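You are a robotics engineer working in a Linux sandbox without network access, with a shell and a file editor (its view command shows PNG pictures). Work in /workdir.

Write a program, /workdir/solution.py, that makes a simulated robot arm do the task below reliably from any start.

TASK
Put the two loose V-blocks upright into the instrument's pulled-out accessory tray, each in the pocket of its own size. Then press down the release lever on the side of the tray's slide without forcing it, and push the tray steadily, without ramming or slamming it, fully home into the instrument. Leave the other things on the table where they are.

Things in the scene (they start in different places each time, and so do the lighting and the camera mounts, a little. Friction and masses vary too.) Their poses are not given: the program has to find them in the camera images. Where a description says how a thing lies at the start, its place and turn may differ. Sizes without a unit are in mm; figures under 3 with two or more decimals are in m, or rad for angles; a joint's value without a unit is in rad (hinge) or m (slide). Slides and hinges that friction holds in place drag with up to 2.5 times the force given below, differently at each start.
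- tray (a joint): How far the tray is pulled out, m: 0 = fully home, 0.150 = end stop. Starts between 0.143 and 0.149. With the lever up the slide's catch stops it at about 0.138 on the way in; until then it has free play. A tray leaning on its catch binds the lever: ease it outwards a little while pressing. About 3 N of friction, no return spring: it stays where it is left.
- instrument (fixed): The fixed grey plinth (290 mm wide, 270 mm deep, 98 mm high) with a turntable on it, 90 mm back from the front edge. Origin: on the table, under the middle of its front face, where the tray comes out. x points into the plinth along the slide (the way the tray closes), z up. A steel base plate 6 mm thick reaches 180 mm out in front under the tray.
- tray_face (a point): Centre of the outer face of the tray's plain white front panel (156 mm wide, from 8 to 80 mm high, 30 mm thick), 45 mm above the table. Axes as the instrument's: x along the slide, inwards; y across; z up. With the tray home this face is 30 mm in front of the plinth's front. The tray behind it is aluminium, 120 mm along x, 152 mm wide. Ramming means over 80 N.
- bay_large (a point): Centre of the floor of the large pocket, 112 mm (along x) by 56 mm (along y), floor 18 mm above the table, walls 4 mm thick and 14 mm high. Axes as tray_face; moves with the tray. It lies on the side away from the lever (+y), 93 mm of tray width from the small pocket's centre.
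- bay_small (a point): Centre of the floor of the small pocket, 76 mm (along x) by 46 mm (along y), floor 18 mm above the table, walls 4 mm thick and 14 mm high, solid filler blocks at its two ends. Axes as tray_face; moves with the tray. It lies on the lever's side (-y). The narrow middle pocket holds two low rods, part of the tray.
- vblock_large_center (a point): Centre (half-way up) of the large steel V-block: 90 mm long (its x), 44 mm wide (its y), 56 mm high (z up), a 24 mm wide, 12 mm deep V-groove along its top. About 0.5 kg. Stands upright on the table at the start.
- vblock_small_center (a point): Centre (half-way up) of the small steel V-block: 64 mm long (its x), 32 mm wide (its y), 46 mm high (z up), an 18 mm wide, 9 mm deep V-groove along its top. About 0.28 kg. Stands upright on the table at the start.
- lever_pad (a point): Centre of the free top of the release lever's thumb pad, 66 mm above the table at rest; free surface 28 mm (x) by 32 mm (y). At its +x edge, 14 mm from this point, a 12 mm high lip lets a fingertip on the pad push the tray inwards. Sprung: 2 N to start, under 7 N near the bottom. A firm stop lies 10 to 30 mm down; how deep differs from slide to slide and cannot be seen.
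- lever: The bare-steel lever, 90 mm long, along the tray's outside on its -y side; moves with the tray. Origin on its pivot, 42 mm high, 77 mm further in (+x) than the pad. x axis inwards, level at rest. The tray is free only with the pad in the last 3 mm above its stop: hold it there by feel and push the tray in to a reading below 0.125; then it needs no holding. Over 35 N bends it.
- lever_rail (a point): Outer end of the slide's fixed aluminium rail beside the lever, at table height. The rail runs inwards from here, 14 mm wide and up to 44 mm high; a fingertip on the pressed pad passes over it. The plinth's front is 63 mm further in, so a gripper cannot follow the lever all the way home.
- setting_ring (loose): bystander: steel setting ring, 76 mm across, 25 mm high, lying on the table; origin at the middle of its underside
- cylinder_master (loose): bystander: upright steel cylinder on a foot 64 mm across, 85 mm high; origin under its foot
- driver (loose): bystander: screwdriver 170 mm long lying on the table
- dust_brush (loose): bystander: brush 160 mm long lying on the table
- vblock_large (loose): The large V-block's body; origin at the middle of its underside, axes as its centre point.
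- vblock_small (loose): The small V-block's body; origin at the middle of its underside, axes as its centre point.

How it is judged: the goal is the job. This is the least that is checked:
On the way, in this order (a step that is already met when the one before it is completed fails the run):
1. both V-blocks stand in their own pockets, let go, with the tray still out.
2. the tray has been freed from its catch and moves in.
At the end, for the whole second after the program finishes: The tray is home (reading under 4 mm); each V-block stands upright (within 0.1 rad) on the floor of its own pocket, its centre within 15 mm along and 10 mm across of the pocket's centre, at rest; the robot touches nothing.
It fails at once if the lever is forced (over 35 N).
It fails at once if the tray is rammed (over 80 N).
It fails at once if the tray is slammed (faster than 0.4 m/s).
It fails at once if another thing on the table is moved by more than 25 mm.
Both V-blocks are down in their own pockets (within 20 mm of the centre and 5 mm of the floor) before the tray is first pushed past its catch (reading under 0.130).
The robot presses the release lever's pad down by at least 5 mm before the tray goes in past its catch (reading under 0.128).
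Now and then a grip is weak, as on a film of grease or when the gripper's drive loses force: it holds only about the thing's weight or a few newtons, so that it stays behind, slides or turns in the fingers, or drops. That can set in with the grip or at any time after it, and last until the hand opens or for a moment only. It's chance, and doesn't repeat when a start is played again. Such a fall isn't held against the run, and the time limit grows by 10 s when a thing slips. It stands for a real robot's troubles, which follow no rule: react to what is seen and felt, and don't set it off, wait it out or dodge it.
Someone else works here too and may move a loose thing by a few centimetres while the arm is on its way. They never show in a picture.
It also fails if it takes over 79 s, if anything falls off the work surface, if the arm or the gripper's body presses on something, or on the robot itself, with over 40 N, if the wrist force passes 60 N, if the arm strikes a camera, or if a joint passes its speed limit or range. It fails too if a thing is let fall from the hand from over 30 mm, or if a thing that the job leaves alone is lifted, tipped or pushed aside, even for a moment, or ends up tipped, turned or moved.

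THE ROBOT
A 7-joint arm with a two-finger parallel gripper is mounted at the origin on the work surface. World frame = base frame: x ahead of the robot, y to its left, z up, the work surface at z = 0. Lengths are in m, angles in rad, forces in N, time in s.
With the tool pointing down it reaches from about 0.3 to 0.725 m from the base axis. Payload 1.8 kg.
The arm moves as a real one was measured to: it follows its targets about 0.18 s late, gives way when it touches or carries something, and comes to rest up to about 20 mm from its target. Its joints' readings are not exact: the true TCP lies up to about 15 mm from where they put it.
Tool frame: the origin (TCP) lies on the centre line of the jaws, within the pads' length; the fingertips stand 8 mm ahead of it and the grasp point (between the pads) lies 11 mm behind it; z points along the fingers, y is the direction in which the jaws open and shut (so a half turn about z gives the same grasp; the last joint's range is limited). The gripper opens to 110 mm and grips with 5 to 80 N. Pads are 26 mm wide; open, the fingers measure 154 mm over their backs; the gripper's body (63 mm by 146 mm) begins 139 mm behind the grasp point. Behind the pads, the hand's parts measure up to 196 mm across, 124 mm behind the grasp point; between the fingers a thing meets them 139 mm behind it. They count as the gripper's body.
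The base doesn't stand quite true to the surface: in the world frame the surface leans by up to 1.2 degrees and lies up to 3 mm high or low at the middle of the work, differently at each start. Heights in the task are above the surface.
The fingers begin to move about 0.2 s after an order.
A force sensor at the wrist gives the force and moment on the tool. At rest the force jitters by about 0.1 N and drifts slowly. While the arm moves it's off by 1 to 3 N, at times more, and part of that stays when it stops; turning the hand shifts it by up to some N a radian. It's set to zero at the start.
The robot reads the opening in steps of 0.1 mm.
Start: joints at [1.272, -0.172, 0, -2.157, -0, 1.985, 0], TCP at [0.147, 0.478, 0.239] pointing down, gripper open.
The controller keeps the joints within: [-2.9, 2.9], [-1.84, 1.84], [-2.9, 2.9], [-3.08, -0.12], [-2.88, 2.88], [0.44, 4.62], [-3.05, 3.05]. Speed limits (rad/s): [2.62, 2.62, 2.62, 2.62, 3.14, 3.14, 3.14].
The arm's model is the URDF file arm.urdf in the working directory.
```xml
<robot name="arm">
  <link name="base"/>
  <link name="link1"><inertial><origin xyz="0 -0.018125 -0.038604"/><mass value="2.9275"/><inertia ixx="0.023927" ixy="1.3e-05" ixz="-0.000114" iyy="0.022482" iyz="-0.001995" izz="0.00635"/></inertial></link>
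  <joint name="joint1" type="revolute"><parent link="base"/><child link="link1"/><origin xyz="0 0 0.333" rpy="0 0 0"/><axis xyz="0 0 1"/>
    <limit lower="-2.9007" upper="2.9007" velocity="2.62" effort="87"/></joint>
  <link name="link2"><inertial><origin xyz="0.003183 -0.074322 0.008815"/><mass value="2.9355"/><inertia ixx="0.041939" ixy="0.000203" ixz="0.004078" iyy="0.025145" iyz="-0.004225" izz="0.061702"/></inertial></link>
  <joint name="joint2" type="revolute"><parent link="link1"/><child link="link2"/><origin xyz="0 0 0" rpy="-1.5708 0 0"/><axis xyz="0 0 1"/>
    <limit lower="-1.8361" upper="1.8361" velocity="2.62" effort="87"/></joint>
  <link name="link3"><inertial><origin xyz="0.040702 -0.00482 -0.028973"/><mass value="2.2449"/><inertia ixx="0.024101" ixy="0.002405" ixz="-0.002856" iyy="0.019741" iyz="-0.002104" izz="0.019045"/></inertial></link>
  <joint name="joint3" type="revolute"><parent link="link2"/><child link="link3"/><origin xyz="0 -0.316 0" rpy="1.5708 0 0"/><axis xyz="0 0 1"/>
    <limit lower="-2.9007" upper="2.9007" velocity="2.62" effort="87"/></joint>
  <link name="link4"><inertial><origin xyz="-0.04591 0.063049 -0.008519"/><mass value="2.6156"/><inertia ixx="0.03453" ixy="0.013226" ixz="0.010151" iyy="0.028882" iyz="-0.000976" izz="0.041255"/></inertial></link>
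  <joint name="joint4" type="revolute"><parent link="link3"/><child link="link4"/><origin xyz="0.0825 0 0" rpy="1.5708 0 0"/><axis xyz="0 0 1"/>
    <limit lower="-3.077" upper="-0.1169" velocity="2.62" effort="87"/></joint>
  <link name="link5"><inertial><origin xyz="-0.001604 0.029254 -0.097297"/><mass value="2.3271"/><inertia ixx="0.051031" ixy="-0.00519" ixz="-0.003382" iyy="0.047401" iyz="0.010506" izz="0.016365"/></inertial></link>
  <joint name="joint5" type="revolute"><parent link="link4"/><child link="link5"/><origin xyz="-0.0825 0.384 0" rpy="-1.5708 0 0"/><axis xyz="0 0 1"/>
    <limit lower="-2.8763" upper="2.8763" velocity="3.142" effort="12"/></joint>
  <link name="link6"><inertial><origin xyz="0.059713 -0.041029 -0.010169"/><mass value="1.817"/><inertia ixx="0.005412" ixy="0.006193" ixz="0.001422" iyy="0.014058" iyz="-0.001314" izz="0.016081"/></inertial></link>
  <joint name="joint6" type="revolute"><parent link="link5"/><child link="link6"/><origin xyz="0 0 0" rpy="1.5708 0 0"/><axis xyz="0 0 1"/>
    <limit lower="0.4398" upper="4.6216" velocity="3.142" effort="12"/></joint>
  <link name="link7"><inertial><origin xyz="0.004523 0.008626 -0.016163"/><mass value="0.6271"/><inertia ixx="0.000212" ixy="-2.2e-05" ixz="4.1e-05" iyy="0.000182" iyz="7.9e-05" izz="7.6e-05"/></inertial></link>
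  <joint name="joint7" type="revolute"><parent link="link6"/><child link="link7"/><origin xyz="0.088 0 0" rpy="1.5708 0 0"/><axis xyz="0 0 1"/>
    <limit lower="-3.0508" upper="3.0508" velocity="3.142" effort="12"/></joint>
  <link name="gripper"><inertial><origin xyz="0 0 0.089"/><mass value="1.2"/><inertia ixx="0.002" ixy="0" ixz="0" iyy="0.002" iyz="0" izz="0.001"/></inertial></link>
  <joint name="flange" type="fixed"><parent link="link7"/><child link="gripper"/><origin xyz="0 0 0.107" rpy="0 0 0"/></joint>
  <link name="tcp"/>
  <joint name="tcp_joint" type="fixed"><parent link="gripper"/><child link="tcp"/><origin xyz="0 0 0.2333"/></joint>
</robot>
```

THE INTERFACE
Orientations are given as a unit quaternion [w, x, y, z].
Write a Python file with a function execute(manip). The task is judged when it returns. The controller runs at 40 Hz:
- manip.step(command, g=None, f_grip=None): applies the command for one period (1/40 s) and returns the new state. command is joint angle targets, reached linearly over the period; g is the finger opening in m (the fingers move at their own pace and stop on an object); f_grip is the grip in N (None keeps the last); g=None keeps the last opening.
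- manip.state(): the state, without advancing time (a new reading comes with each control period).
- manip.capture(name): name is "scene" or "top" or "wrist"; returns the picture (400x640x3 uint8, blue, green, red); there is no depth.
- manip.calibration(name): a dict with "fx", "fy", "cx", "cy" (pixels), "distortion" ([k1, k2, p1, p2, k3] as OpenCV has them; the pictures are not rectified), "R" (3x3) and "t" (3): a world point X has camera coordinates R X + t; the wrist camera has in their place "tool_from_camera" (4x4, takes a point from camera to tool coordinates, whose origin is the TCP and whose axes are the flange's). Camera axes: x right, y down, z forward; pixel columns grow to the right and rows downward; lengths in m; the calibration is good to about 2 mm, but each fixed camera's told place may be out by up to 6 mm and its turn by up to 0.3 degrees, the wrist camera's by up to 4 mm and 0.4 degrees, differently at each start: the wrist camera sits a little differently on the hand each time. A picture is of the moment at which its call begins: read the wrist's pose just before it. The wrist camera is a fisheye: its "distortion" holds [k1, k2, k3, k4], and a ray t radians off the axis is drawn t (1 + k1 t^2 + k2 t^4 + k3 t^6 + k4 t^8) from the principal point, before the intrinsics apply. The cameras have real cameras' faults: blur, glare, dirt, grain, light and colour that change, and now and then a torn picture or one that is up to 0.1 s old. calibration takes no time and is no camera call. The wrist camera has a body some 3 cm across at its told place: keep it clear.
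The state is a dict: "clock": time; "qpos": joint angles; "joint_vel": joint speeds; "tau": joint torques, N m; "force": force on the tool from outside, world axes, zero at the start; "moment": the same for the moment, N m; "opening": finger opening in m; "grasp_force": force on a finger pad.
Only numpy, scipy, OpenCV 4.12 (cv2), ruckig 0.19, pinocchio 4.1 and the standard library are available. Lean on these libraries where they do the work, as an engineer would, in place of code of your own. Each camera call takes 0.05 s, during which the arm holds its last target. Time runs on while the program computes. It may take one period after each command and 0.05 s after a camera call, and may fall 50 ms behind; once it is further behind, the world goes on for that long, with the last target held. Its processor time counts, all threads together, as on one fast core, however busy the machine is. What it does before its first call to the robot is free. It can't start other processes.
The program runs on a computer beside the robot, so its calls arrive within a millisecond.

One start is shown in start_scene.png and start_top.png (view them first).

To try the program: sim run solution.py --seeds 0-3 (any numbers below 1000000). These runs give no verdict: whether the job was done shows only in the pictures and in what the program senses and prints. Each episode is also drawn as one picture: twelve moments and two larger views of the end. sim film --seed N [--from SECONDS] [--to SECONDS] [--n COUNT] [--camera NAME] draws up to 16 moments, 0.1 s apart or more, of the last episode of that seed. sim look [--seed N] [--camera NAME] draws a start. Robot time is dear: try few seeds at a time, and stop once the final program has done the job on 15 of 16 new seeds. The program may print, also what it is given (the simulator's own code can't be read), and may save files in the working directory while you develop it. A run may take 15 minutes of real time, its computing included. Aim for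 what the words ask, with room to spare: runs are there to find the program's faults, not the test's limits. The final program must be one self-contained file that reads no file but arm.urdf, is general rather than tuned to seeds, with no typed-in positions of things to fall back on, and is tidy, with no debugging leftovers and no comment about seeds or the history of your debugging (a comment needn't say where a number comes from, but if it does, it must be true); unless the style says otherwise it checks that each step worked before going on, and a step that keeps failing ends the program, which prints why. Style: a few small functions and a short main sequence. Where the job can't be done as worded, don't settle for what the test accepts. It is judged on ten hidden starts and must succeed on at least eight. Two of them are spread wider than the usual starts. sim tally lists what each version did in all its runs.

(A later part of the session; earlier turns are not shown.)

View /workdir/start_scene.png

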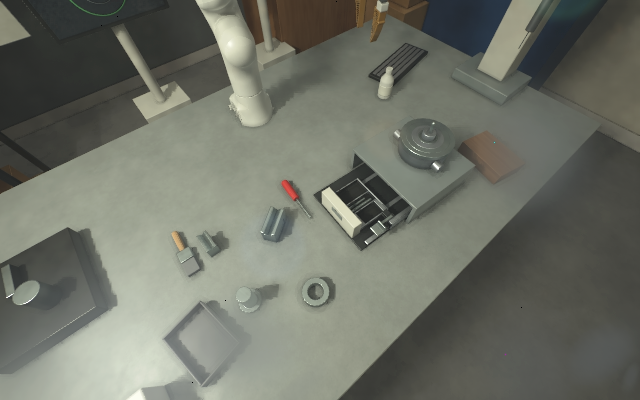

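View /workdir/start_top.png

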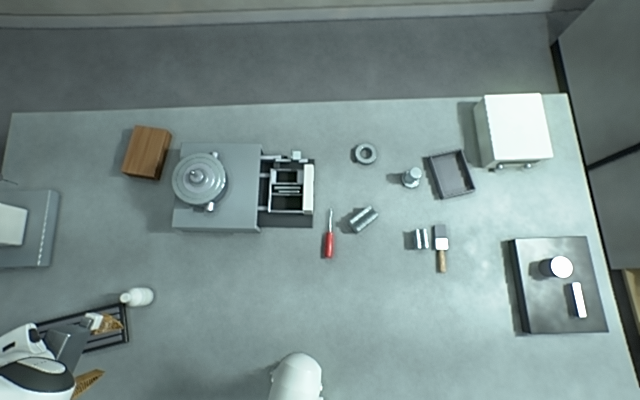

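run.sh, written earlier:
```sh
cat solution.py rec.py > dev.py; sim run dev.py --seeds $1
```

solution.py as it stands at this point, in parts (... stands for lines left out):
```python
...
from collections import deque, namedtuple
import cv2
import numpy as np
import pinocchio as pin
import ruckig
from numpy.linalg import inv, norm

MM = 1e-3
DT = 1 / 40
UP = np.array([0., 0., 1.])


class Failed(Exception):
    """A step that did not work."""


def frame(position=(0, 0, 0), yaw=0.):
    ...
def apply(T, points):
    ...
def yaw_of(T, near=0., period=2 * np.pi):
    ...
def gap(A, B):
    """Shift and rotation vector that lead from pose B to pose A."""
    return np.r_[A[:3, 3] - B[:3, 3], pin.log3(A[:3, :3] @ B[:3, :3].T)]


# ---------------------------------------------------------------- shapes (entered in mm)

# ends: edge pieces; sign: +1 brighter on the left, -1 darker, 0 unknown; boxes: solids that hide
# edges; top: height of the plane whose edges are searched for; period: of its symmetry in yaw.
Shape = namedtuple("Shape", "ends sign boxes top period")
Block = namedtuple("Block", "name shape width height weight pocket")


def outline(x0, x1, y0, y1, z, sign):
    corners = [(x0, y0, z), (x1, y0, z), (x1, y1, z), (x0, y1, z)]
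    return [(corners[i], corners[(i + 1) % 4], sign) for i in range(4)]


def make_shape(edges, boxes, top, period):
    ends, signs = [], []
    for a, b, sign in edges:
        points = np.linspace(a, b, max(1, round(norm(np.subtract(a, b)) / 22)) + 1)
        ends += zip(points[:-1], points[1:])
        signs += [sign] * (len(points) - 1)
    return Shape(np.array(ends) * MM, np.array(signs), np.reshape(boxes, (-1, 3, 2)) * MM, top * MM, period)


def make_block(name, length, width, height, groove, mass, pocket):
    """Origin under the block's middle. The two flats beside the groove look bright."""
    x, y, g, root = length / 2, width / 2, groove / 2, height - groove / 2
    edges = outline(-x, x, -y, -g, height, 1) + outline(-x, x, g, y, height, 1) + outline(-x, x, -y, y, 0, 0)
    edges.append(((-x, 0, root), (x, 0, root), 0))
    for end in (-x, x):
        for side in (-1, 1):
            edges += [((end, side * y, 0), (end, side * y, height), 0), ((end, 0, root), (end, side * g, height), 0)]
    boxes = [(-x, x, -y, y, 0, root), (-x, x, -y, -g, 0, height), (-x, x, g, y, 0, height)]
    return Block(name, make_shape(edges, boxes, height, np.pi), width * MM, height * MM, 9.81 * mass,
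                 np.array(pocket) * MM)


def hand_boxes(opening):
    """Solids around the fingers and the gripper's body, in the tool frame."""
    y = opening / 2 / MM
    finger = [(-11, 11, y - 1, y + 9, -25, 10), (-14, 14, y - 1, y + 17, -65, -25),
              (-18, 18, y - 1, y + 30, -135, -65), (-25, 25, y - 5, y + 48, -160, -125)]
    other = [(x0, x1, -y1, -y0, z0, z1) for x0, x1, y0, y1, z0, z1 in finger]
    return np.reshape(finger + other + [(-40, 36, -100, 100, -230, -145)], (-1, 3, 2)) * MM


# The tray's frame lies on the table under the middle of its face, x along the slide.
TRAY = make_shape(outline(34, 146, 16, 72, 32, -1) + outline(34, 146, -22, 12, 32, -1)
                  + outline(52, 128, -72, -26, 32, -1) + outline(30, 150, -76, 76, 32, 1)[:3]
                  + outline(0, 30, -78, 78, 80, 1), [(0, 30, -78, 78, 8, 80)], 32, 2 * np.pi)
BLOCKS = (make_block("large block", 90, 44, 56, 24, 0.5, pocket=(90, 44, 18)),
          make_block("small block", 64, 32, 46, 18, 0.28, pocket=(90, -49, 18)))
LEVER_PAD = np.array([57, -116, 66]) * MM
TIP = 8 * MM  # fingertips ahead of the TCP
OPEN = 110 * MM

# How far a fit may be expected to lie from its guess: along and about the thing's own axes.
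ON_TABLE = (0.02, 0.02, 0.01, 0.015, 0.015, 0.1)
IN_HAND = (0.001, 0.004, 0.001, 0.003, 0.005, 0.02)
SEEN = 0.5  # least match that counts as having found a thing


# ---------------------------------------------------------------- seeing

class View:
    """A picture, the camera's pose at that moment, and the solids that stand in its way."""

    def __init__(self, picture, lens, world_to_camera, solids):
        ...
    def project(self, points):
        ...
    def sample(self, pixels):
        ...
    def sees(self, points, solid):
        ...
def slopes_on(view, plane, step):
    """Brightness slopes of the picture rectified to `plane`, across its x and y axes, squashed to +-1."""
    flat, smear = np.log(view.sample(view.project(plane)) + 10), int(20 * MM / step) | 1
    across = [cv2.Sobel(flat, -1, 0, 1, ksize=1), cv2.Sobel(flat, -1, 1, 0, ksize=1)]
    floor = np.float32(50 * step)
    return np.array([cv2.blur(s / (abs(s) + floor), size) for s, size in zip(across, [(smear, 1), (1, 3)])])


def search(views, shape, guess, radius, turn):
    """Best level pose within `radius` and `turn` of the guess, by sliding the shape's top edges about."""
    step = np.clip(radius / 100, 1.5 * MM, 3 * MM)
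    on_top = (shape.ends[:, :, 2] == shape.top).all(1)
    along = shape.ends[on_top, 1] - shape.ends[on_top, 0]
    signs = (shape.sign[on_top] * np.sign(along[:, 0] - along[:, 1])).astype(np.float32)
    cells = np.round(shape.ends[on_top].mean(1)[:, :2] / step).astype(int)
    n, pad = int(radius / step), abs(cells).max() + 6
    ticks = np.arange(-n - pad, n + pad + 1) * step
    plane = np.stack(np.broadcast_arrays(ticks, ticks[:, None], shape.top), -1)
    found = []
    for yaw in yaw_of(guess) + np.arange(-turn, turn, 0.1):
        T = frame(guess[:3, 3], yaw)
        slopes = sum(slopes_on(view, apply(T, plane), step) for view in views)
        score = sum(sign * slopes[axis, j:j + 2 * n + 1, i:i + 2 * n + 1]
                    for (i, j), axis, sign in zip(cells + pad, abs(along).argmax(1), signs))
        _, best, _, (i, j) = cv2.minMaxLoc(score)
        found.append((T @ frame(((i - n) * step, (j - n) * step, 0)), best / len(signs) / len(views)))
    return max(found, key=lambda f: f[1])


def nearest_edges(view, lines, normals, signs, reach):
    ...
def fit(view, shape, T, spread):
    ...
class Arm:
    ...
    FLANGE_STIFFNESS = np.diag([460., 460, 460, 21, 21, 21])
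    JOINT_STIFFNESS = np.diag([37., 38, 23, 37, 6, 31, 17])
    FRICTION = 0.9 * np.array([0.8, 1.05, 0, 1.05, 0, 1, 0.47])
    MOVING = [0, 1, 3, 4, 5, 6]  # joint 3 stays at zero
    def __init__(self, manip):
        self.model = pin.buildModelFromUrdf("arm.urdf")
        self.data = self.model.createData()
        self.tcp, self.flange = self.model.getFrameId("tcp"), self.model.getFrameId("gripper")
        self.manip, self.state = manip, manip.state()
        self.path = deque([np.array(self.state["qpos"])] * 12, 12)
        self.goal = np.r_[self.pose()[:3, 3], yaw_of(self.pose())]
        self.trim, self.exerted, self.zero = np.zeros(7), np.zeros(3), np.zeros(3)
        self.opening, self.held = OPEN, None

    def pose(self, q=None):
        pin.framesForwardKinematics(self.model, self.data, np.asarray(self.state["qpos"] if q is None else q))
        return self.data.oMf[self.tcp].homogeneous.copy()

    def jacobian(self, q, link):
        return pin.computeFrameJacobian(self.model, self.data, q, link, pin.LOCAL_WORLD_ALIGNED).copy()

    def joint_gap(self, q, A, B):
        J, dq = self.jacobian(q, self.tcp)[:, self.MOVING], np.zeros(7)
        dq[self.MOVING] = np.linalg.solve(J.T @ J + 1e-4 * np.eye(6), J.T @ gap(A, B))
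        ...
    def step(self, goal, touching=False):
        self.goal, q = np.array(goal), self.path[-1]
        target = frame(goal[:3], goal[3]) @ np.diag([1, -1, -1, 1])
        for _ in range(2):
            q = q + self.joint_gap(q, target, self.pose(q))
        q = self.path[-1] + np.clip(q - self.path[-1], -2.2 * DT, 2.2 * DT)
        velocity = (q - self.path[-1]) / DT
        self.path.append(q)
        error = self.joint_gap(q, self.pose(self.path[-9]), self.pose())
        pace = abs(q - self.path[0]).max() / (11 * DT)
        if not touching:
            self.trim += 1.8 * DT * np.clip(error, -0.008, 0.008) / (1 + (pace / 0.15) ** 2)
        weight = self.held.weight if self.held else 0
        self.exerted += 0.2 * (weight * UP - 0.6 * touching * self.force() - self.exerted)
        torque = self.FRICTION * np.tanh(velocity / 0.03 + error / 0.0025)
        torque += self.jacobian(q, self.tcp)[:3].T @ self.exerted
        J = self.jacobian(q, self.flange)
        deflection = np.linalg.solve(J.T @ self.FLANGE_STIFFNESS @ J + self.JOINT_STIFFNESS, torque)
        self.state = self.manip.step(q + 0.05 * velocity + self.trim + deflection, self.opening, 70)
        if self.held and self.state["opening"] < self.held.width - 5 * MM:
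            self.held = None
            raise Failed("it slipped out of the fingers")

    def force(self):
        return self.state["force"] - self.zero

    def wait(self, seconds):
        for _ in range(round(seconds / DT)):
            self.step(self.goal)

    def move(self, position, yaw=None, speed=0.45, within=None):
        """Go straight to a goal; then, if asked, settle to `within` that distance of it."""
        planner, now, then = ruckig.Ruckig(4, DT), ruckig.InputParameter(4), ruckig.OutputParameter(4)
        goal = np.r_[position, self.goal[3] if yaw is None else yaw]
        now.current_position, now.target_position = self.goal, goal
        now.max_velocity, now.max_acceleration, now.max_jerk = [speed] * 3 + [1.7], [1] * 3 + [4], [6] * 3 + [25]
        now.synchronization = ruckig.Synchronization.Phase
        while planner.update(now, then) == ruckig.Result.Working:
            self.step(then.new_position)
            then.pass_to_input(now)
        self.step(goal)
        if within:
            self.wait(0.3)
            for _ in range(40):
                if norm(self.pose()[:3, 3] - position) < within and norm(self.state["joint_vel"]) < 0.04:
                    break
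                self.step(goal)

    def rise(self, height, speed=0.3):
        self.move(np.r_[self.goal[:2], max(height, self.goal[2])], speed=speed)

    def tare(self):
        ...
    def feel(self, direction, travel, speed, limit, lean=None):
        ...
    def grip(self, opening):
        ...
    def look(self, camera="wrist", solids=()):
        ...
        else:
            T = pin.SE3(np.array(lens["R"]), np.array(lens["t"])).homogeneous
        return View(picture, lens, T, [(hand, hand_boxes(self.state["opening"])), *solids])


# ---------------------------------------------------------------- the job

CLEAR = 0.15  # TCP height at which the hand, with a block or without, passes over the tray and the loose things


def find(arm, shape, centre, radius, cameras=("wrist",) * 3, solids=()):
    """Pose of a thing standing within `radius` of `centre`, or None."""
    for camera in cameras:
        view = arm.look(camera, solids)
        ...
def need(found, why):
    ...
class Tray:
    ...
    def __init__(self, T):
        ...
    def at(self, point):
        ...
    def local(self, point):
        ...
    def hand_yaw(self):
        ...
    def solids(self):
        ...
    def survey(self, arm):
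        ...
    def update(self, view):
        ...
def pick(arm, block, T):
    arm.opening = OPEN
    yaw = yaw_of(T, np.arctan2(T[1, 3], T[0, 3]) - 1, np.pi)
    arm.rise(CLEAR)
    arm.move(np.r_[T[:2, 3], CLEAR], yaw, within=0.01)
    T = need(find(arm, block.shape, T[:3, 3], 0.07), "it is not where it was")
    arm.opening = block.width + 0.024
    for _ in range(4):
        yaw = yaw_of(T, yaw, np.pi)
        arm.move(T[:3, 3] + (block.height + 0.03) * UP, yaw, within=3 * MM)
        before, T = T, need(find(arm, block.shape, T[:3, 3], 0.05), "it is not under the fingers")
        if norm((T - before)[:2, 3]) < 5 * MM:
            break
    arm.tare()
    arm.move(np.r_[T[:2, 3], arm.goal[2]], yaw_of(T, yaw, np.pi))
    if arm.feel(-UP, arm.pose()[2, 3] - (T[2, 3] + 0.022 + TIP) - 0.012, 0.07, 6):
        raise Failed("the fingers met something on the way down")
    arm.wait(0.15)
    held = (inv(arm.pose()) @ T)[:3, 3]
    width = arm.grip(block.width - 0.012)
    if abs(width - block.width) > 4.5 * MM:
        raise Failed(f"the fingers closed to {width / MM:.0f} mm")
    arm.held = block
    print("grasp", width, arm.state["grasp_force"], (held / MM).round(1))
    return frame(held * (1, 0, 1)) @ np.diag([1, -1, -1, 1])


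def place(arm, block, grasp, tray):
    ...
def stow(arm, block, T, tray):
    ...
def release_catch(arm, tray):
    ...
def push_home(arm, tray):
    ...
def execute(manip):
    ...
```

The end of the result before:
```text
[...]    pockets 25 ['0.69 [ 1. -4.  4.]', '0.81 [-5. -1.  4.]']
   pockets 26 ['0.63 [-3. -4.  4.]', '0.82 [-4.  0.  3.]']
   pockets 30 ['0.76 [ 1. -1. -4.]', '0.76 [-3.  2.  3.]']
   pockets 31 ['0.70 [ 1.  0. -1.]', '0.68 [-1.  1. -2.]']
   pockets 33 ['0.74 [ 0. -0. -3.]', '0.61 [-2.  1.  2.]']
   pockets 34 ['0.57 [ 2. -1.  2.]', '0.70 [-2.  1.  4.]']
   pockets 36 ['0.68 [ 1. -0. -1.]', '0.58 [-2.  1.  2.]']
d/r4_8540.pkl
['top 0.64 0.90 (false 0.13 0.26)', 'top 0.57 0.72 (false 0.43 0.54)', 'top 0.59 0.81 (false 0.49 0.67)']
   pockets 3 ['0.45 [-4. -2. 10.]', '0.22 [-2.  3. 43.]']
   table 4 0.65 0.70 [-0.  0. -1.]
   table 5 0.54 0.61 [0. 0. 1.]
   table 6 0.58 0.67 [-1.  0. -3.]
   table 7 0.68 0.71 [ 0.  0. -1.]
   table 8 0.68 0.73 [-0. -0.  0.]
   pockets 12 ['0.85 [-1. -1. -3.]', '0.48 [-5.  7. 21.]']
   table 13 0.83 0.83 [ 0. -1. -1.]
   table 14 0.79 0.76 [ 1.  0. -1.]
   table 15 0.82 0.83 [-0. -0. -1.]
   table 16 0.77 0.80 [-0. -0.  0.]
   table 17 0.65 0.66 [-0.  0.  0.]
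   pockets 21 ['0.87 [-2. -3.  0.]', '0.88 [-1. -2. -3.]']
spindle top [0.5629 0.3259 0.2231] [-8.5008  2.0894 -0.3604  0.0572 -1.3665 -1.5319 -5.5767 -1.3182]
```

```bash
cd /workdir; python3 - <<'E'
s=open('solution.py').read()
s=s.replace('''def search(views, shape, guess, radius, turn):
    """Best level pose within `radius` and `turn` of the guess, by sliding the shape's top edges about."""''','''def search(views, shape, guess, radius, turn, allowed=None):
    """Best level pose within `radius` and `turn` of the guess, and its score, from 0 to 1.

    The shape's top edges are slid over the pictures, at those places for which `allowed` holds.
    """''')
s=s.replace('''        slopes = sum(slopes_on(view, apply(T, plane), step) for view in views)
''','''        points = apply(T, plane)
        slopes = sum(slopes_on(view, points, step) for view in views)
''')
s=s.replace('''        _, best, _, (i, j) = cv2.minMaxLoc(score)''','''        if allowed:
            score *= allowed(points[pad:-pad, pad:-pad])
        _, best, _, (i, j) = cv2.minMaxLoc(score)''')
s=s.replace("SEEN = 0.5  # least match that counts as having found a thing\n","")
s=s.replace('''    def move(self, position, yaw=None, speed=0.45, within=None):
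        """Go straight to a goal; then, if asked, settle to `within` that distance of it."""''','''    def move(self, position, yaw=None, speed=0.45, within=None, until=lambda: False):
        """Go straight to a goal and, if asked, settle `within` a distance. True if `until` cut it short."""''')
s=s.replace('''            then.pass_to_input(now)
''','''            then.pass_to_input(now)
            if until():
                return True
''')
s=s.replace('''                self.step(goal)

    def rise(self, height, speed=0.3):
        self.move(np.r_[self.goal[:2], max(height, self.goal[2])], speed=speed)
''','''                self.step(goal)
        return False

    def rise(self, height, speed=0.3, until=lambda: False):
        return self.move(np.r_[self.goal[:2], max(height, self.goal[2])], speed=speed, until=until)
''')
s=s.replace("self.opening, 70)","self.opening, GRIP)").replace("OPEN = 110 * MM","OPEN = 110 * MM\nGRIP = 70  # N")
s=s.replace("self.held.width - 5 * MM","self.held.width - 6 * MM")
s=s.replace('''    def jacobian(''','''    def position(self):
        return self.pose()[:3, 3]

    def jacobian(''')
s=s.replace("self.pose()[:3, 3]","self.position()").replace("    def position(self):\n        return self.position()","    def position(self):\n        return self.pose()[:3, 3]")
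s=s.replace("np.diag([1, -1, -1, 1])","DOWN").replace("UP = np.array([0., 0., 1.])","UP = np.array([0., 0., 1.])\nDOWN = np.diag([1., -1., -1., 1.])  # turns an upright frame into the tool's")
s=s[:s.index("CLEAR = 0.15")]+'''CLEAR = 0.14  # TCP height at which the hand, with a block or without, passes over the panel and the loose things
HIGH = 0.29  # and over the turntable


def find(arm, shape, guess, radius, turn, cameras=("wrist",) * 3, allowed=None, solids=()):
    """Pose of a thing within `radius` and `turn` of the guess, from the first picture that shows it."""
    for camera in cameras:
        view = arm.look(camera, solids)
        T, score = search([view], shape, guess, radius, turn, allowed)
        T, match = fit(view, shape, T, ON_TABLE)
        print(f"{arm.state['clock']:.1f} find {camera} {score:.2f} {match:.2f}", (T[:3, 3] / MM).round(1), round(yaw_of(T), 3))  #DBG
        if match > 0.5 and score > shape.least:
            return T
    raise Failed(f"the {shape.name} is not to be seen")


def attempt(times, action, *arguments):
    """Repeat an action until it works; its last failure ends the job."""
    for left in reversed(range(times)):
        try:
            return action(*arguments)
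        except Failed as why:
            if not left:
                raise
            print("Trying again:", why)


class Tray:
    """Where the tray is, and which blocks stand in it."""

    def __init__(self, T):
        self.T, self.stowed = T, []

    def at(self, point):
        return apply(self.T, point)

    def local(self, points):
        return apply(inv(self.T), points)

    def covers(self, points):
        return (abs(self.local(points)[..., :2] - (0.08, 0)) < 0.085).all(-1)

    def misses(self, points):
        return ~self.covers(points)

    def hand_yaw(self):
        """Jaws across the slide, camera away from the plinth."""
        return yaw_of(self.T, np.pi) - np.pi

    def solids(self):
        return [(self.T @ frame(block.pocket), block.shape.boxes) for block in self.stowed]

    def survey(self, arm):
        """Find the tray afresh from above."""
        arm.move(self.at((0.11, -0.02, CLEAR + 0.02)), self.hand_yaw(), within=0.01)
        self.T = find(arm, TRAY, self.T, 0.05, 0.1, solids=self.solids())

    def track(self, view):
        """Refine the pose, unless the picture is a poor one."""
        T, match = fit(view, TRAY, self.T, ON_TABLE)
        print(f"   tray {match:.2f}", (T[:3, 3] / MM).round(1), round(yaw_of(T), 3))  #DBG
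        if match > 0.55:
            self.T = T


def pick(arm, block, T, tray):
    """Grip the block across its middle; returns its pose in the tool frame."""
    # Inside the tray, walls and rods look much like a block, so the search is kept narrow there.
    leeway = (0.012, 0.2) if tray.covers(T[:3, 3]) else (0.06, 0.8)
    arm.opening = OPEN
    arm.move(np.r_[T[:2, 3], tray.T[2, 3] + CLEAR], yaw_of(T, np.arctan2(T[1, 3], T[0, 3]) - 1, np.pi), within=0.01)
    T = find(arm, block.shape, T, *leeway)
    arm.opening = block.width + 0.024
    for _ in range(3):
        arm.move(T[:3, 3] + (block.height + 0.035) * UP, yaw_of(T, arm.goal[3], np.pi), within=3 * MM)
        before, T = T, find(arm, block.shape, T, *leeway)
        if norm((T - before)[:2, 3]) < 5 * MM:
            break
    arm.tare()
    if arm.move(T[:3, 3] + (0.021 + TIP) * UP, yaw_of(T, arm.goal[3], np.pi), 0.07, until=lambda: arm.force()[2] > 7):
        raise Failed(f"the fingers met something on the way down to the {block.shape.name}")
    arm.wait(0.15)
    width = arm.grip(block.width - 0.014)
    if abs(width - block.width) > 5 * MM:
        raise Failed(f"the fingers closed to {width / MM:.0f} mm, not on the {block.shape.name}")
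    arm.held = block
    print("grasp", width, arm.state["grasp_force"], ((inv(arm.pose()) @ T)[:3, 3] / MM).round(1))  #DBG
    return frame(apply(inv(arm.pose()), T[:3, 3]) * (1, 0, 1)) @ DOWN


def set_down(arm, block, depth):
    """Lower the block by up to `depth` until it stands, and let go."""
    touched = arm.feel(-UP, depth, 0.025, block.weight + 2)
    arm.held = None
    arm.move(arm.position())
    arm.grip(block.width + 0.018)
    return touched


def lift(arm, block, tray):
    """Lift the block clear; if the grip weakens meanwhile, put it back."""
    start = arm.position()
    if arm.rise(tray.T[2, 3] + CLEAR, 0.2, until=lambda: arm.state["grasp_force"] < GRIP / 3):
        arm.move(np.r_[start[:2], min(arm.position()[2], start[2] + 0.025)], speed=0.2)
        arm.wait(0.3)
        arm.tare()
        set_down(arm, block, arm.position()[2] - start[2])
        raise Failed(f"the grip on the {block.shape.name} was weak")


def place(arm, block, grasp, tray):
    """Bring the block down to its pocket, lining up the two in the same picture at each stop."""
    held, shaded = grasp, block.shape._replace(sign=0 * block.shape.sign)
    for height, within in ((CLEAR - 0.048, 0.01), (0.032, 3 * MM), (0.026, 1.5 * MM)):
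        yaw = tray.hand_yaw() + yaw_of(held)
        arm.move(tray.at(block.pocket) + height * UP - apply(frame(yaw=yaw) @ DOWN, held[:3, 3]), yaw, 0.35, within)
        view = arm.look(solids=tray.solids())
        T, match = fit(view, shaded, arm.pose() @ grasp, IN_HAND)
        held = inv(arm.pose()) @ T
        view.solids.append((T, block.shape.boxes))
        tray.track(view)
        print(f"{arm.state['clock']:.1f} held {match:.2f}", (held[:3, 3] / MM).round(1), round(yaw_of(held), 3), ((tray.local(T[:3, 3]) - block.pocket) / MM).round(1))  #DBG
    arm.tare()
    set_down(arm, block, height + 0.012)
    print("down", ((tray.local((arm.pose() @ held)[:3, 3]) - block.pocket) / MM).round(1))  #DBG


def is_seated(arm, block, tray):
    arm.move(tray.at(block.pocket * (1, 1, 0) + CLEAR * UP), tray.hand_yaw(), within=0.01)
    for _ in range(3):
        T, match = fit(arm.look(), block.shape, tray.T @ frame(block.pocket), ON_TABLE)
        print(f"{arm.state['clock']:.1f} seated? {match:.2f}", ((tray.local(T[:3, 3]) - block.pocket) / MM).round(1))  #DBG
        if match > 0.6 and (abs(tray.local(T[:3, 3]) - block.pocket) < (0.012, 0.008, 0.011)).all():
            return True
    return False


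def relocate(arm, block, tray):
    """Look for a block around the hand, on the table and on the tray. Two views tell its height."""
    middle, views = np.r_[arm.goal[:2], tray.T[2, 3]], []
    for side in (-1, 1):
        arm.move(middle + apply(frame(yaw=arm.goal[3]), (-0.03, side * 0.045, CLEAR + 0.04)), within=0.01)
        views.append(arm.look())
    levels = ((0, tray.misses), (0.018, tray.covers), (0.032, tray.covers))
    found = [search(views, block.shape, frame(middle + z * UP), 0.14, np.pi / 2, allowed) for z, allowed in levels]
    print("relocate", [(round(s, 2), (tray.local(T[:3, 3]) / MM).round()) for T, s in found])  #DBG
    T, score = max(found, key=lambda f: f[1])
    if score < block.shape.least:
        raise Failed(f"the {block.shape.name} is lost or has toppled")
    return T


def stow(arm, block, T, tray):
    for _ in range(4):
        try:
            grasp = pick(arm, block, T, tray)
            lift(arm, block, tray)
            place(arm, block, grasp, tray)
        except Failed as why:
            print("Trying again:", why)
        arm.rise(tray.T[2, 3] + CLEAR)
        arm.opening = OPEN
        if tray.covers(arm.position()) and is_seated(arm, block, tray):
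            tray.stowed.append(block)
            return
        T = attempt(2, relocate, arm, block, tray)
    raise Failed(f"the {block.shape.name} does not get into its pocket")


def release_catch(arm, tray, pulled_out):
    """Press the lever to its stop with the closed fingertips and take the tray in past the catch."""
    inwards, pad = tray.T[:3, 0], LEVER_PAD + (-4 * MM, 0, TIP)  # a little short of the middle, to clear the lip
    arm.opening = 0
    arm.move(tray.at(pad) + 0.05 * UP, tray.hand_yaw(), within=0.01)
    tray.track(arm.look(solids=tray.solids()))
    arm.move(tray.at(pad) + 0.008 * UP, within=2 * MM)
    arm.tare()
    if arm.feel(-UP - 0.2 * inwards, 0.05, 0.022, 11):
        print(f"{arm.state['clock']:.1f} pressed", (tray.local(arm.position()) / MM).round(1), arm.force().round(1))  #DBG
        if tray.local(arm.position())[2] > pad[2] - 0.012:  # hardly down: it may be binding on the catch
            arm.feel(-inwards, 0.003, 0.025, 12, lean=15)
        r = arm.feel(inwards, 0.034, 0.025, 20, lean=15)
        print(f"{arm.state['clock']:.1f} pushed", r, (tray.local(arm.position()) / MM).round(1), arm.force().round(1))  #DBG
    arm.move(np.r_[arm.position()[:2], tray.T[2, 3] + CLEAR], speed=0.2)
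    tray.survey(arm)
    print("moved", (inv(pulled_out) @ tray.T)[:3, 3])  #DBG
    if (inv(pulled_out) @ tray.T)[0, 3] < 0.022:
        raise Failed("the tray has not passed its catch")


def push_home(arm, tray, pulled_out):
    """Push on the panel with the side of the closed fingers, slowing down for the end stop."""
    def left():
        return TRAVEL - FINGER_SIDE - apply(inv(pulled_out), arm.position())[0]

    inwards = tray.T[:3, 0]
    arm.tare()
    stopped = arm.feel(inwards, left() - 0.02, 0.06, 22) or arm.feel(inwards, 0.04, 0.025, 22)
    print(f"{arm.state['clock']:.1f} home", stopped, round(left() / MM, 1), arm.force().round(1))  #DBG
    home = stopped and left() < 0.01
    arm.move(arm.position() - 0.025 * inwards, speed=0.1, within=0.01)
    if not home:
        raise Failed("the tray has not reached home")


def execute(manip):
    cv2.setNumThreads(1)
    arm, fixed = Arm(manip), ("top", "top", "scene", "scene")
    try:
        tray = Tray(find(arm, TRAY, frame((0.5, 0, 0)), 0.3, np.pi, fixed))
        in_front = tray.T @ frame((-0.2, 0, 0))
        places = [find(arm, block.shape, in_front, 0.27, np.pi / 2, fixed, tray.misses) for block in BLOCKS]
        arm.move(tray.at((0.11, -0.02, HIGH)), tray.hand_yaw())
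        tray.survey(arm)
        pulled_out = tray.T
        for block, T in zip(BLOCKS, places):
            stow(arm, block, T, tray)
        attempt(3, release_catch, arm, tray, pulled_out)
        arm.move(tray.at((-0.03, 0, CLEAR - 0.02)))
        arm.move(tray.at((-0.03, 0, 0.06)), within=4 * MM)
        attempt(2, push_home, arm, tray, pulled_out)
        arm.rise(CLEAR)
        arm.wait(0.3); arm.look()  #DBG
        print("Done: both blocks are stowed and the tray is home.")
    except Failed as why:
        print("Stopped:", why)
'''
s=s.replace('''# edges; top: height of the plane whose edges are searched for; period: of its symmetry in yaw.
Shape = namedtuple("Shape", "ends sign boxes top period")
Block = namedtuple("Block", "name shape width''','''# edges; top: height of the plane whose edges are searched for; least: search score that counts.
Shape = namedtuple("Shape", "name ends sign boxes top least")
Block = namedtuple("Block", "shape width''')
s=s.replace("def make_shape(edges, boxes, top, period):","def make_shape(name, edges, boxes, top, least):").replace("return Shape(np.array(ends)","return Shape(name, np.array(ends)").replace("top * MM, period)","top * MM, least)")
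s=s.replace("Block(name, make_shape(edges, boxes, height, np.pi)","Block(make_shape(name, edges, boxes, height, 0.46)")
s=s.replace('''TRAY = make_shape(outline''','''TRAY = make_shape("tray", outline''').replace("32, 2 * np.pi)","32, 0.28)")
s=s.replace("TIP = 8 * MM  # fingertips ahead of the TCP","TRAVEL = 146 * MM  # from where the tray starts to home, give or take 3 mm\nTIP = 8 * MM  # fingertips ahead of the TCP\nFINGER_SIDE = 10 * MM  # from the TCP to where the fingers' side meets the panel")
s=s.replace('raise Failed("it slipped out of the fingers")','raise Failed("the block slipped out of the fingers")')
open('solution.py','w').write(s)
s=open('show.py').read().replace("sh[3]","sh[4]"); open('show.py','w').write(s)
E
mkdir -p old; mv d/r* old/; sh run.sh 4-9
```

```text
seed 4: ran (55.96 s, 1.66 s of it while the program computed)
  peaks (forces smoothed over 0.04 s; joint_speed as a share of its limit): {'wrist_N': 23.23, 'joint_speed': 0.71}
  printed:
    0.0 find top 0.53 0.90 [532.6 -63.3  -3.8] 1.399
    0.6 find top 0.73 0.87 [ 459.  -282.4   -5.8] 2.889
    0.8 find top 0.63 0.77 [ 631.6 -145.9   -3.3] 0.21
    4.5 find wrist 0.78 0.86 [543.5 -74.1   3.4] 1.431
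    6.4 find wrist 0.77 0.79 [ 459.6 -290.3   -3.8] 2.931
    7.4 find wrist 0.83 0.78 [ 461.8 -289.5    0. ] 2.936
    grasp 0.041943 69.72368926331228 [-0.8 -1.2 31.2]
       tray 0.82 [542.7 -70.5   4. ] 1.431
    11.9 held 0.49 [ 2.2  0.3 31.5] 0.0 [-5.3  1.  85.7]
       tray 0.81 [542.8 -68.1   3.2] 1.432
    13.0 held 0.57 [ 2.5 -0.  31.3] -0.009 [-2.9 -0.6 29.6]
       tray 0.81 [542.8 -68.2   3.4] 1.431
    13.7 held 0.59 [ 2.5 -0.  31.3] -0.007 [-0.6 -0.1 27.3]
    down [ 0.7 -1.7 -3.8]
    17.6 seated? 0.78 [-2.2 -1.1 -1.7]
    19.7 find wrist 0.78 0.81 [ 633.7 -157.7   -6.4] 0.238
    20.8 find wrist 0.78 0.80 [ 6.358e+02 -1.550e+02 -5.000e-01] 0.238
    grasp 0.029397000000000003 52.317707676893406 [ 0.1 -1.5 30.4]
    Trying again: the block slipped out of the fingers
    relocate [(0.67, array([ -76., -105.,   -0.])), (0.5, array([ 61., -20.,  18.])), (0.46, array([ 62., -67.,  32.]))]
    27.5 find wrist 0.79 0.81 [ 636.8 -158.1   -1.1] 0.236
    28.6 find wrist 0.81 0.80 [ 636.5 -156.    -1. ] 0.239
    grasp 0.028905000000000004 69.91009810684773 [-0.6  0.3 30.6]
       tray 0.80 [542.1 -75.6   3.8] 1.427
    33.3 held 0.50 [ 1.3  0.2 30.2] 0.007 [ 2.3  1.6 89.6]
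       tray 0.80 [542.8 -71.6   3.4] 1.431
    34.3 held 0.59 [ 1.1  0.1 30.3] 0.001 [-2.9 -0.8 27.9]
       tray 0.79 [543.  -71.9   3.6] 1.432
    35.2 held 0.59 [ 1.4  0.  30.3] 0.0 [-0.9 -0.2 27.3]
    down [-0.2 -0.4 -4.2]
    38.9 seated? 0.82 [-4.9 -0.8  3.3]
       tray 0.78 [540.6 -77.7   3.5] 1.426
    42.9 pressed [  47.4 -116.4   56.1] [-2.3  2.4 10.7]
    45.0 pushed False [  81.7 -117.4   55.9] [ -5.4 -11.5  14.9]
    47.0 find wrist 0.39 0.81 [547.9 -39.9   3.2] 1.426
    moved [0.03455441 0.00050361 0.00045508]
    52.4 home True -5.3 [  1.  -22.4  -0.6]
    Done: both blocks are stowed and the tray is home.
    saved d/r2_15807.pkl
seed 5: ran (58.53 s, 1.9 s of it while the program computed)
  peaks (forces smoothed over 0.04 s; joint_speed as a share of its limit): {'wrist_N': 23.84, 'joint_speed': 0.68}
  printed:
    0.0 find top 0.64 0.90 [484.4 -46.8   0.8] 1.477
    0.6 find top 0.57 0.69 [ 508.9 -338.3   -3.3] 2.414
    0.8 find top 0.61 0.81 [ 6.423e+02 -2.269e+02 -3.000e-01] 0.208
    4.5 find wrist 0.83 0.85 [491.6 -58.8   2.7] 1.506
    6.4 find wrist 0.64 0.70 [ 510.3 -349.9  -11.4] 2.452
    7.5 find wrist 0.59 0.61 [ 511.6 -348.    -8.8] 2.459
    grasp 0.041697000000000005 52.229563208377385 [-1.  -0.7 31.3]
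    Trying again: the grip on the large block was weak
    relocate [(0.6, array([-295.,  -38.,   -3.])), (-0.0, array([-159.,  108.,   17.])), (0.0, array([-159.,  108.,   31.]))]
    16.4 find wrist 0.61 0.72 [ 509.5 -352.4   -7.7] -0.696
    17.4 find wrist 0.57 0.61 [ 510.3 -350.2   -7.7] -0.693
    grasp 0.041328000000000004 69.96293910155572 [-0.7  0.4 31.1]
       tray 0.81 [490.4 -56.9   3. ] 1.505
    22.1 held 0.62 [ 0.6  1.8 30.8] -0.007 [-3.   3.  86.7]
       tray 0.82 [490.5 -54.2   2.6] 1.51
    23.2 held 0.61 [ 0.   1.5 31. ] -0.01 [-2.7 -1.  28.8]
       tray 0.83 [490.6 -54.1   2.6] 1.509
    23.9 held 0.59 [ 0.4  1.7 31.4] -0.018 [-1.  -0.5 26.8]
    down [-0.6 -1.5 -3.8]
    27.6 seated? 0.84 [-2.  -0.5 -4.8]
    29.7 find wrist 0.81 0.82 [ 648.2 -240.3   -1.8] 0.219
    30.7 find wrist 0.80 0.77 [ 648.2 -238.8   -2.9] 0.234
    grasp 0.028659 69.99798256524258 [-0.4 -1.5 31.1]
       tray 0.76 [490.9 -59.6   3.6] 1.504
    35.4 held 0.60 [ 0.8  1.2 31.5] 0.004 [ 6.1  2.7 87.9]
       tray 0.78 [490.9 -57.2   2.7] 1.509
    36.4 held 0.62 [ 1.1  1.2 31.4] 0.003 [-1.7 -1.1 30.8]
       tray 0.79 [491.2 -57.3   3.2] 1.51
    37.2 held 0.65 [ 1.   1.2 31.4] 0.003 [ 0.2 -0.2 27.1]
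    down [ 0.8 -0.7 -3.5]
    40.9 seated? 0.86 [-1.8 -1.1 -1.5]
       tray 0.79 [490.3 -60.    2.4] 1.502
    45.4 pressed [  46.2 -117.3   42.8] [-2.1  4.1 10.4]
    47.6 pushed False [  80.7 -118.1   41.7] [ -4.3 -11.8  15.4]
    49.8 find wrist 0.39 0.78 [493.  -26.1   3.2] 1.505
    moved [0.03268139 0.00069222 0.00083358]
    55.0 home True -1.9 [  1.4 -22.7   2.2]
    Done: both blocks are stowed and the tray is home.
    saved d/r1_15802.pkl
seed 6: ran (45.89 s, 0.79 s of it while the program computed)
  peaks (forces smoothed over 0.04 s; joint_speed as a share of its limit): {'wrist_N': 23.91, 'joint_speed': 0.4}
  printed:
    0.0 find top 0.64 0.89 [477.8 -57.8   3.5] 1.523
    0.5 find top 0.75 0.89 [ 350.2 -243.1    2.5] 0.304
    0.7 find top 0.68 0.81 [ 550.  -133.3    3.4] 1.666
    4.4 find wrist 0.81 0.79 [486.3 -64.9   9.7] 1.547
    6.1 find wrist 0.69 0.70 [ 349.1 -249.3    6.7] 0.322
    7.1 find wrist 0.56 0.62 [ 350.4 -247.4    9.2] 0.331
    grasp 0.041697000000000005 69.9772911020591 [ 0.3  0.9 30.4]
       tray 0.77 [485.3 -63.1  10.8] 1.546
    11.4 held 0.40 [-0.6  1.2 29.8] -0.021 [-1.9  2.1 88.3]
       tray 0.78 [484.8 -58.8   9.4] 1.548
    12.5 held 0.43 [-1.3  1.6 30.3] -0.002 [-3.7 -1.3 28.6]
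       tray 0.77 [484.9 -59.3  10.2] 1.548
    13.3 held 0.51 [-1.5  1.9 30.2] -0.015 [-0.3 -0.3 26.5]
    down [-0.4 -0.7 -1. ]
    16.8 seated? 0.72 [-0.3  0.6 -6.4]
    18.2 find wrist 0.74 0.77 [ 553.6 -138.2    5.6] 1.678
    19.2 find wrist 0.75 0.71 [ 553.7 -136.2    5.3] 1.677
    grasp 0.029643000000000003 69.88971261596816 [-1.9  0.4 30.8]
       tray 0.77 [485.  -65.4   9.4] 1.541
    23.1 held 0.49 [-2.6  1.8 30.3] -0.011 [ 8.7  4.7 91.7]
       tray 0.75 [485.2 -61.8   9.4] 1.545
    24.2 held 0.57 [-2.9  1.7 29.8] 0.01 [-1.8 -1.2 28.6]
       tray 0.74 [485.4 -62.2   9.4] 1.547
    25.1 held 0.55 [-2.8  1.8 30.2] 0.011 [ 0.9 -0.3 27.3]
    down [ 2.  -0.9 -4. ]
    28.8 seated? 0.72 [-2.3 -1.1  1.1]
       tray 0.75 [484.2 -67.9   9. ] 1.544
    33.0 pressed [  47.2 -117.5   50. ] [-2.3  1.9 11.1]
    35.1 pushed False [  81.4 -119.1   50.7] [ -1.7 -10.9  13.2]
    37.2 find wrist 0.43 0.77 [486.6 -30.5   9.4] 1.545
    moved [0.03440434 0.00053327 0.00017154]
    42.4 home True -2.0 [  0.5 -22.6   0.9]
    Done: both blocks are stowed and the tray is home.
    saved d/r0_15804.pkl
seed 7: ran (55.87 s, 1.84 s of it while the program computed)
  peaks (forces smoothed over 0.04 s; joint_speed as a share of its limit): {'wrist_N': 23.56, 'joint_speed': 0.45}
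  printed:
    0.0 find top 0.65 0.87 [514.5 -64.5   2.6] 1.464
    0.5 find top 0.61 0.77 [ 3.621e+02 -2.285e+02 -2.000e-01] 1.474
    0.7 find top 0.68 0.83 [ 479.8 -126.     0.8] 0.376
    4.5 find wrist 0.83 0.85 [524.6 -72.1   6. ] 1.488
    6.0 find wrist 0.77 0.79 [ 362.2 -234.    -4.4] 1.505
    7.1 find wrist 0.76 0.73 [ 363.6 -232.7   -4.8] 1.51
    grasp 0.04182 69.97114957022859 [-1.1  0.8 30.4]
    Trying again: the block slipped out of the fingers
    relocate [(0.63, array([-178.,  154.,    3.])), (0.11, array([-2., 76., 19.])), (0.12, array([-4., 75., 33.]))]
    14.3 find wrist 0.74 0.80 [ 355.7 -234.1   -3.4] 1.309
    15.4 find wrist 0.77 0.74 [ 357.2 -232.4   -2.5] 1.32
    grasp 0.041205000000000006 69.98929116672628 [-0.7  0.8 30.4]
       tray 0.75 [523.9 -68.7   6.4] 1.491
    19.7 held 0.55 [-1.3 -1.1 30.2] 0.014 [ 0.2 -2.3 88. ]
       tray 0.75 [523.6 -66.8   7.1] 1.494
    20.8 held 0.59 [-1.3 -1.3 30.4] 0.001 [-2.5 -1.1 29.5]
       tray 0.78 [523.5 -66.9   7.6] 1.494
    21.6 held 0.57 [-1.4 -1.2 30.5] 0.003 [-0.7 -0.2 26.6]
    down [-0.5 -0.6 -4.7]
    25.3 seated? 0.80 [ 0.8  0.1 -8.6]
    26.9 find wrist 0.79 0.84 [ 478.9 -137.7   -0.6] 0.432
    27.9 find wrist 0.83 0.81 [ 480.  -134.8   -1.2] 0.439
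    grasp 0.028782000000000002 69.99753681838683 [ 0.3  1.  30.6]
       tray 0.80 [523.9 -74.1   7. ] 1.488
    32.1 held 0.61 [ 0.5 -1.7 29.5] -0.012 [ 9.2 -1.2 93.1]
       tray 0.80 [523.8 -71.4   7.2] 1.489
    33.2 held 0.58 [ 0.6 -1.6 29.8] -0.012 [-0.8 -1.2 28.3]
       tray 0.79 [523.7 -71.5   6.9] 1.487
    34.2 held 0.54 [ 0.7 -1.7 30. ] -0.009 [ 0.9 -0.2 27.7]
    down [ 0.6 -0.8 -4.3]
    38.0 seated? 0.73 [-1.1 -0.4  2.2]
       tray 0.77 [522.3 -75.4   5.4] 1.489
    42.9 pressed [  43.7 -117.6   34.8] [-1.7  3.5 10.6]
    44.9 pushed False [  78.3 -118.9   34.2] [-3.4 -5.8 15.2]
    47.1 find wrist 0.43 0.83 [526.9 -37.4   9.7] 1.487
    moved [0.03473884 0.00055818 0.0035547 ]
    52.4 home True -3.7 [  1.6 -22.4  -0.1]
    Done: both blocks are stowed and the tray is home.
    saved d/r3_15806.pkl
seed 8: ran (46.97 s, 0.79 s of it while the program computed)
  peaks (forces smoothed over 0.04 s; joint_speed as a share of its limit): {'wrist_N': 23.34, 'joint_speed': 0.71}; upsets: ['vblock_large was moved 16 mm at 5.3 s']
  printed:
    0.0 find top 0.56 0.87 [606.5 -36.7  -1.3] 1.683
    0.5 find top 0.73 0.79 [ 470.5 -235.8   -2.3] 1.796
    0.7 find top 0.69 0.85 [ 575.4 -175.5   -1.1] 2.926
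    4.3 find wrist 0.82 0.85 [613.1 -43.    4.4] 1.705
    6.0 find wrist 0.66 0.64 [ 480.6 -230.1    3.5] 1.8
    7.0 find wrist 0.54 0.55 [ 481.1 -229.2    4.2] 1.8
    grasp 0.041697000000000005 69.92372250240805 [-1.3  0.5 31.2]
       tray 0.85 [612.  -40.1   3.6] 1.706
    11.3 held 0.51 [-2.2 -1.1 30.8] 0.008 [ 0.4 -0.5 88.6]
       tray 0.82 [610.9 -36.2   3.7] 1.708
    12.4 held 0.58 [-2.2 -1.1 31. ] -0.0 [-3.2 -0.4 26.5]
       tray 0.81 [611.6 -36.6   3.2] 1.708
    13.0 held 0.55 [-2.3 -1.2 31. ] 0.0 [ 0.4  0.5 27.9]
    down [ 0.5 -0.4 -0.5]
    16.6 seated? 0.78 [-1.8  1.5 -0.4]
    18.3 find wrist 0.78 0.81 [ 574.8 -182.     2.6] 2.942
    19.4 find wrist 0.76 0.70 [ 574.3 -180.1    2.4] 2.946
    grasp 0.029643000000000003 69.8456174544117 [-0.4 -1.3 30.9]
       tray 0.81 [612.6 -43.4   5.5] 1.703
    23.6 held 0.54 [ 0.6 -0.9 30.2] -0.009 [ 7.9  0.5 90.7]
       tray 0.83 [612.6 -40.    5. ] 1.704
    24.7 held 0.60 [ 0.3 -0.9 30.6] -0.003 [-1.8 -0.1 27.6]
       tray 0.83 [612.7 -40.5   5. ] 1.706
    25.9 held 0.60 [ 0.4 -0.9 30.6] -0.003 [ 1.1 -0.1 28. ]
    down [ 2.2  1.1 -2.9]
    29.4 seated? 0.83 [-3.6  1.5  3.7]
       tray 0.81 [611.4 -46.3   4.9] 1.699
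    34.1 pressed [  44.7 -118.1   45.8] [-2.3  0.5 11. ]
    36.1 pushed False [  79.  -120.2   46.1] [ -4.5 -10.2  14.7]
    38.2 find wrist 0.47 0.83 [607.8  -6.8   5.7] 1.701
    moved [0.03653767 0.00038975 0.00180318]
    43.4 home True 1.3 [  4.3 -22.    0.4]
    Done: both blocks are stowed and the tray is home.
    saved d/r4_19414.pkl
seed 9: ran (46.58 s, 0.81 s of it while the program computed)
  peaks (forces smoothed over 0.04 s; joint_speed as a share of its limit): {'wrist_N': 23.36, 'joint_speed': 0.46}; upsets: ['vblock_large was moved 22 mm at 5.1 s']
  printed:
    0.0 find top 0.48 0.86 [516.8  22.7  -1.5] 1.68
    0.5 find top 0.65 0.80 [508.2 -97.3  -3. ] 2.045
    0.7 find top 0.69 0.82 [ 357.6 -332.5   -3.2] 2.007
    4.3 find wrist 0.77 0.82 [516.3  10.1   4. ] 1.705
    5.8 find wrist 0.78 0.79 [ 481.9 -119.5   -2. ] 2.076
    6.9 find wrist 0.83 0.82 [ 483.4 -117.1    0.5] 2.082
    grasp 0.041943 69.74577677026872 [-1.3  0.8 30.8]
       tray 0.80 [513.9  13.5   5.4] 1.711
    11.0 held 0.49 [-0.8  1.8 30.4] -0.01 [-3.3  3.4 85.4]
       tray 0.76 [513.3  17.    4.4] 1.714
    12.1 held 0.48 [-0.5  1.6 30.6] -0.011 [-4.1 -0.9 29.7]
       tray 0.74 [513.5  16.8   4.6] 1.713
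    12.9 held 0.46 [-1.   1.6 30.5] -0.011 [-0.4  0.7 27.4]
    down [ 0.2  0.1 -6.1]
    16.7 seated? 0.80 [-1.4  1.3 -5.4]
    18.6 find wrist 0.74 0.82 [ 347.2 -343.8    4.4] 2.05
    19.7 find wrist 0.81 0.82 [ 348.2 -342.1    5.6] 2.057
    grasp 0.029643000000000003 69.688115585177 [-1.  -0.1 30.7]
       tray 0.82 [515.5   9.9   5.2] 1.706
    24.4 held 0.58 [-0.8  1.8 30.7] 0.001 [ 6.8  5.6 89.4]
       tray 0.78 [515.2  13.9   4.5] 1.706
    25.4 held 0.56 [-0.7  1.9 30.7] -0.005 [-3.4  0.5 28.2]
       tray 0.77 [515.5  13.5   4.6] 1.707
    26.2 held 0.57 [-0.7  1.9 30.8] -0.002 [-0.   0.1 27.5]
    down [ 0.5 -0.5 -4.2]
    29.8 seated? 0.87 [-3.2  0.1 -2.2]
       tray 0.82 [513.9   7.2   2.9] 1.703
    33.8 pressed [  49.1 -117.3   57.9] [-3.   1.6 11.1]
    35.8 pushed False [  83.5 -118.4   58.5] [-1.3 -8.9 13.8]
    37.9 find wrist 0.42 0.76 [510.9  46.9   4.7] 1.704
    moved [0.03721877 0.00044739 0.00150254]
    43.1 home True 0.3 [  3.8 -21.9   0.9]
    Done: both blocks are stowed and the tray is home.
    saved d/r5_20706.pkl
seed 4 drawn, picture: /workdir/pics/film_16_4.png
seed 5 drawn, picture: /workdir/pics/film_16_5.png
seed 6 drawn, picture: /workdir/pics/film_16_6.png
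seed 7 drawn, picture: /workdir/pics/film_16_7.png
seed 8 drawn, picture: /workdir/pics/film_16_8.png
seed 9 drawn, picture: /workdir/pics/film_16_9.png
6 run
```

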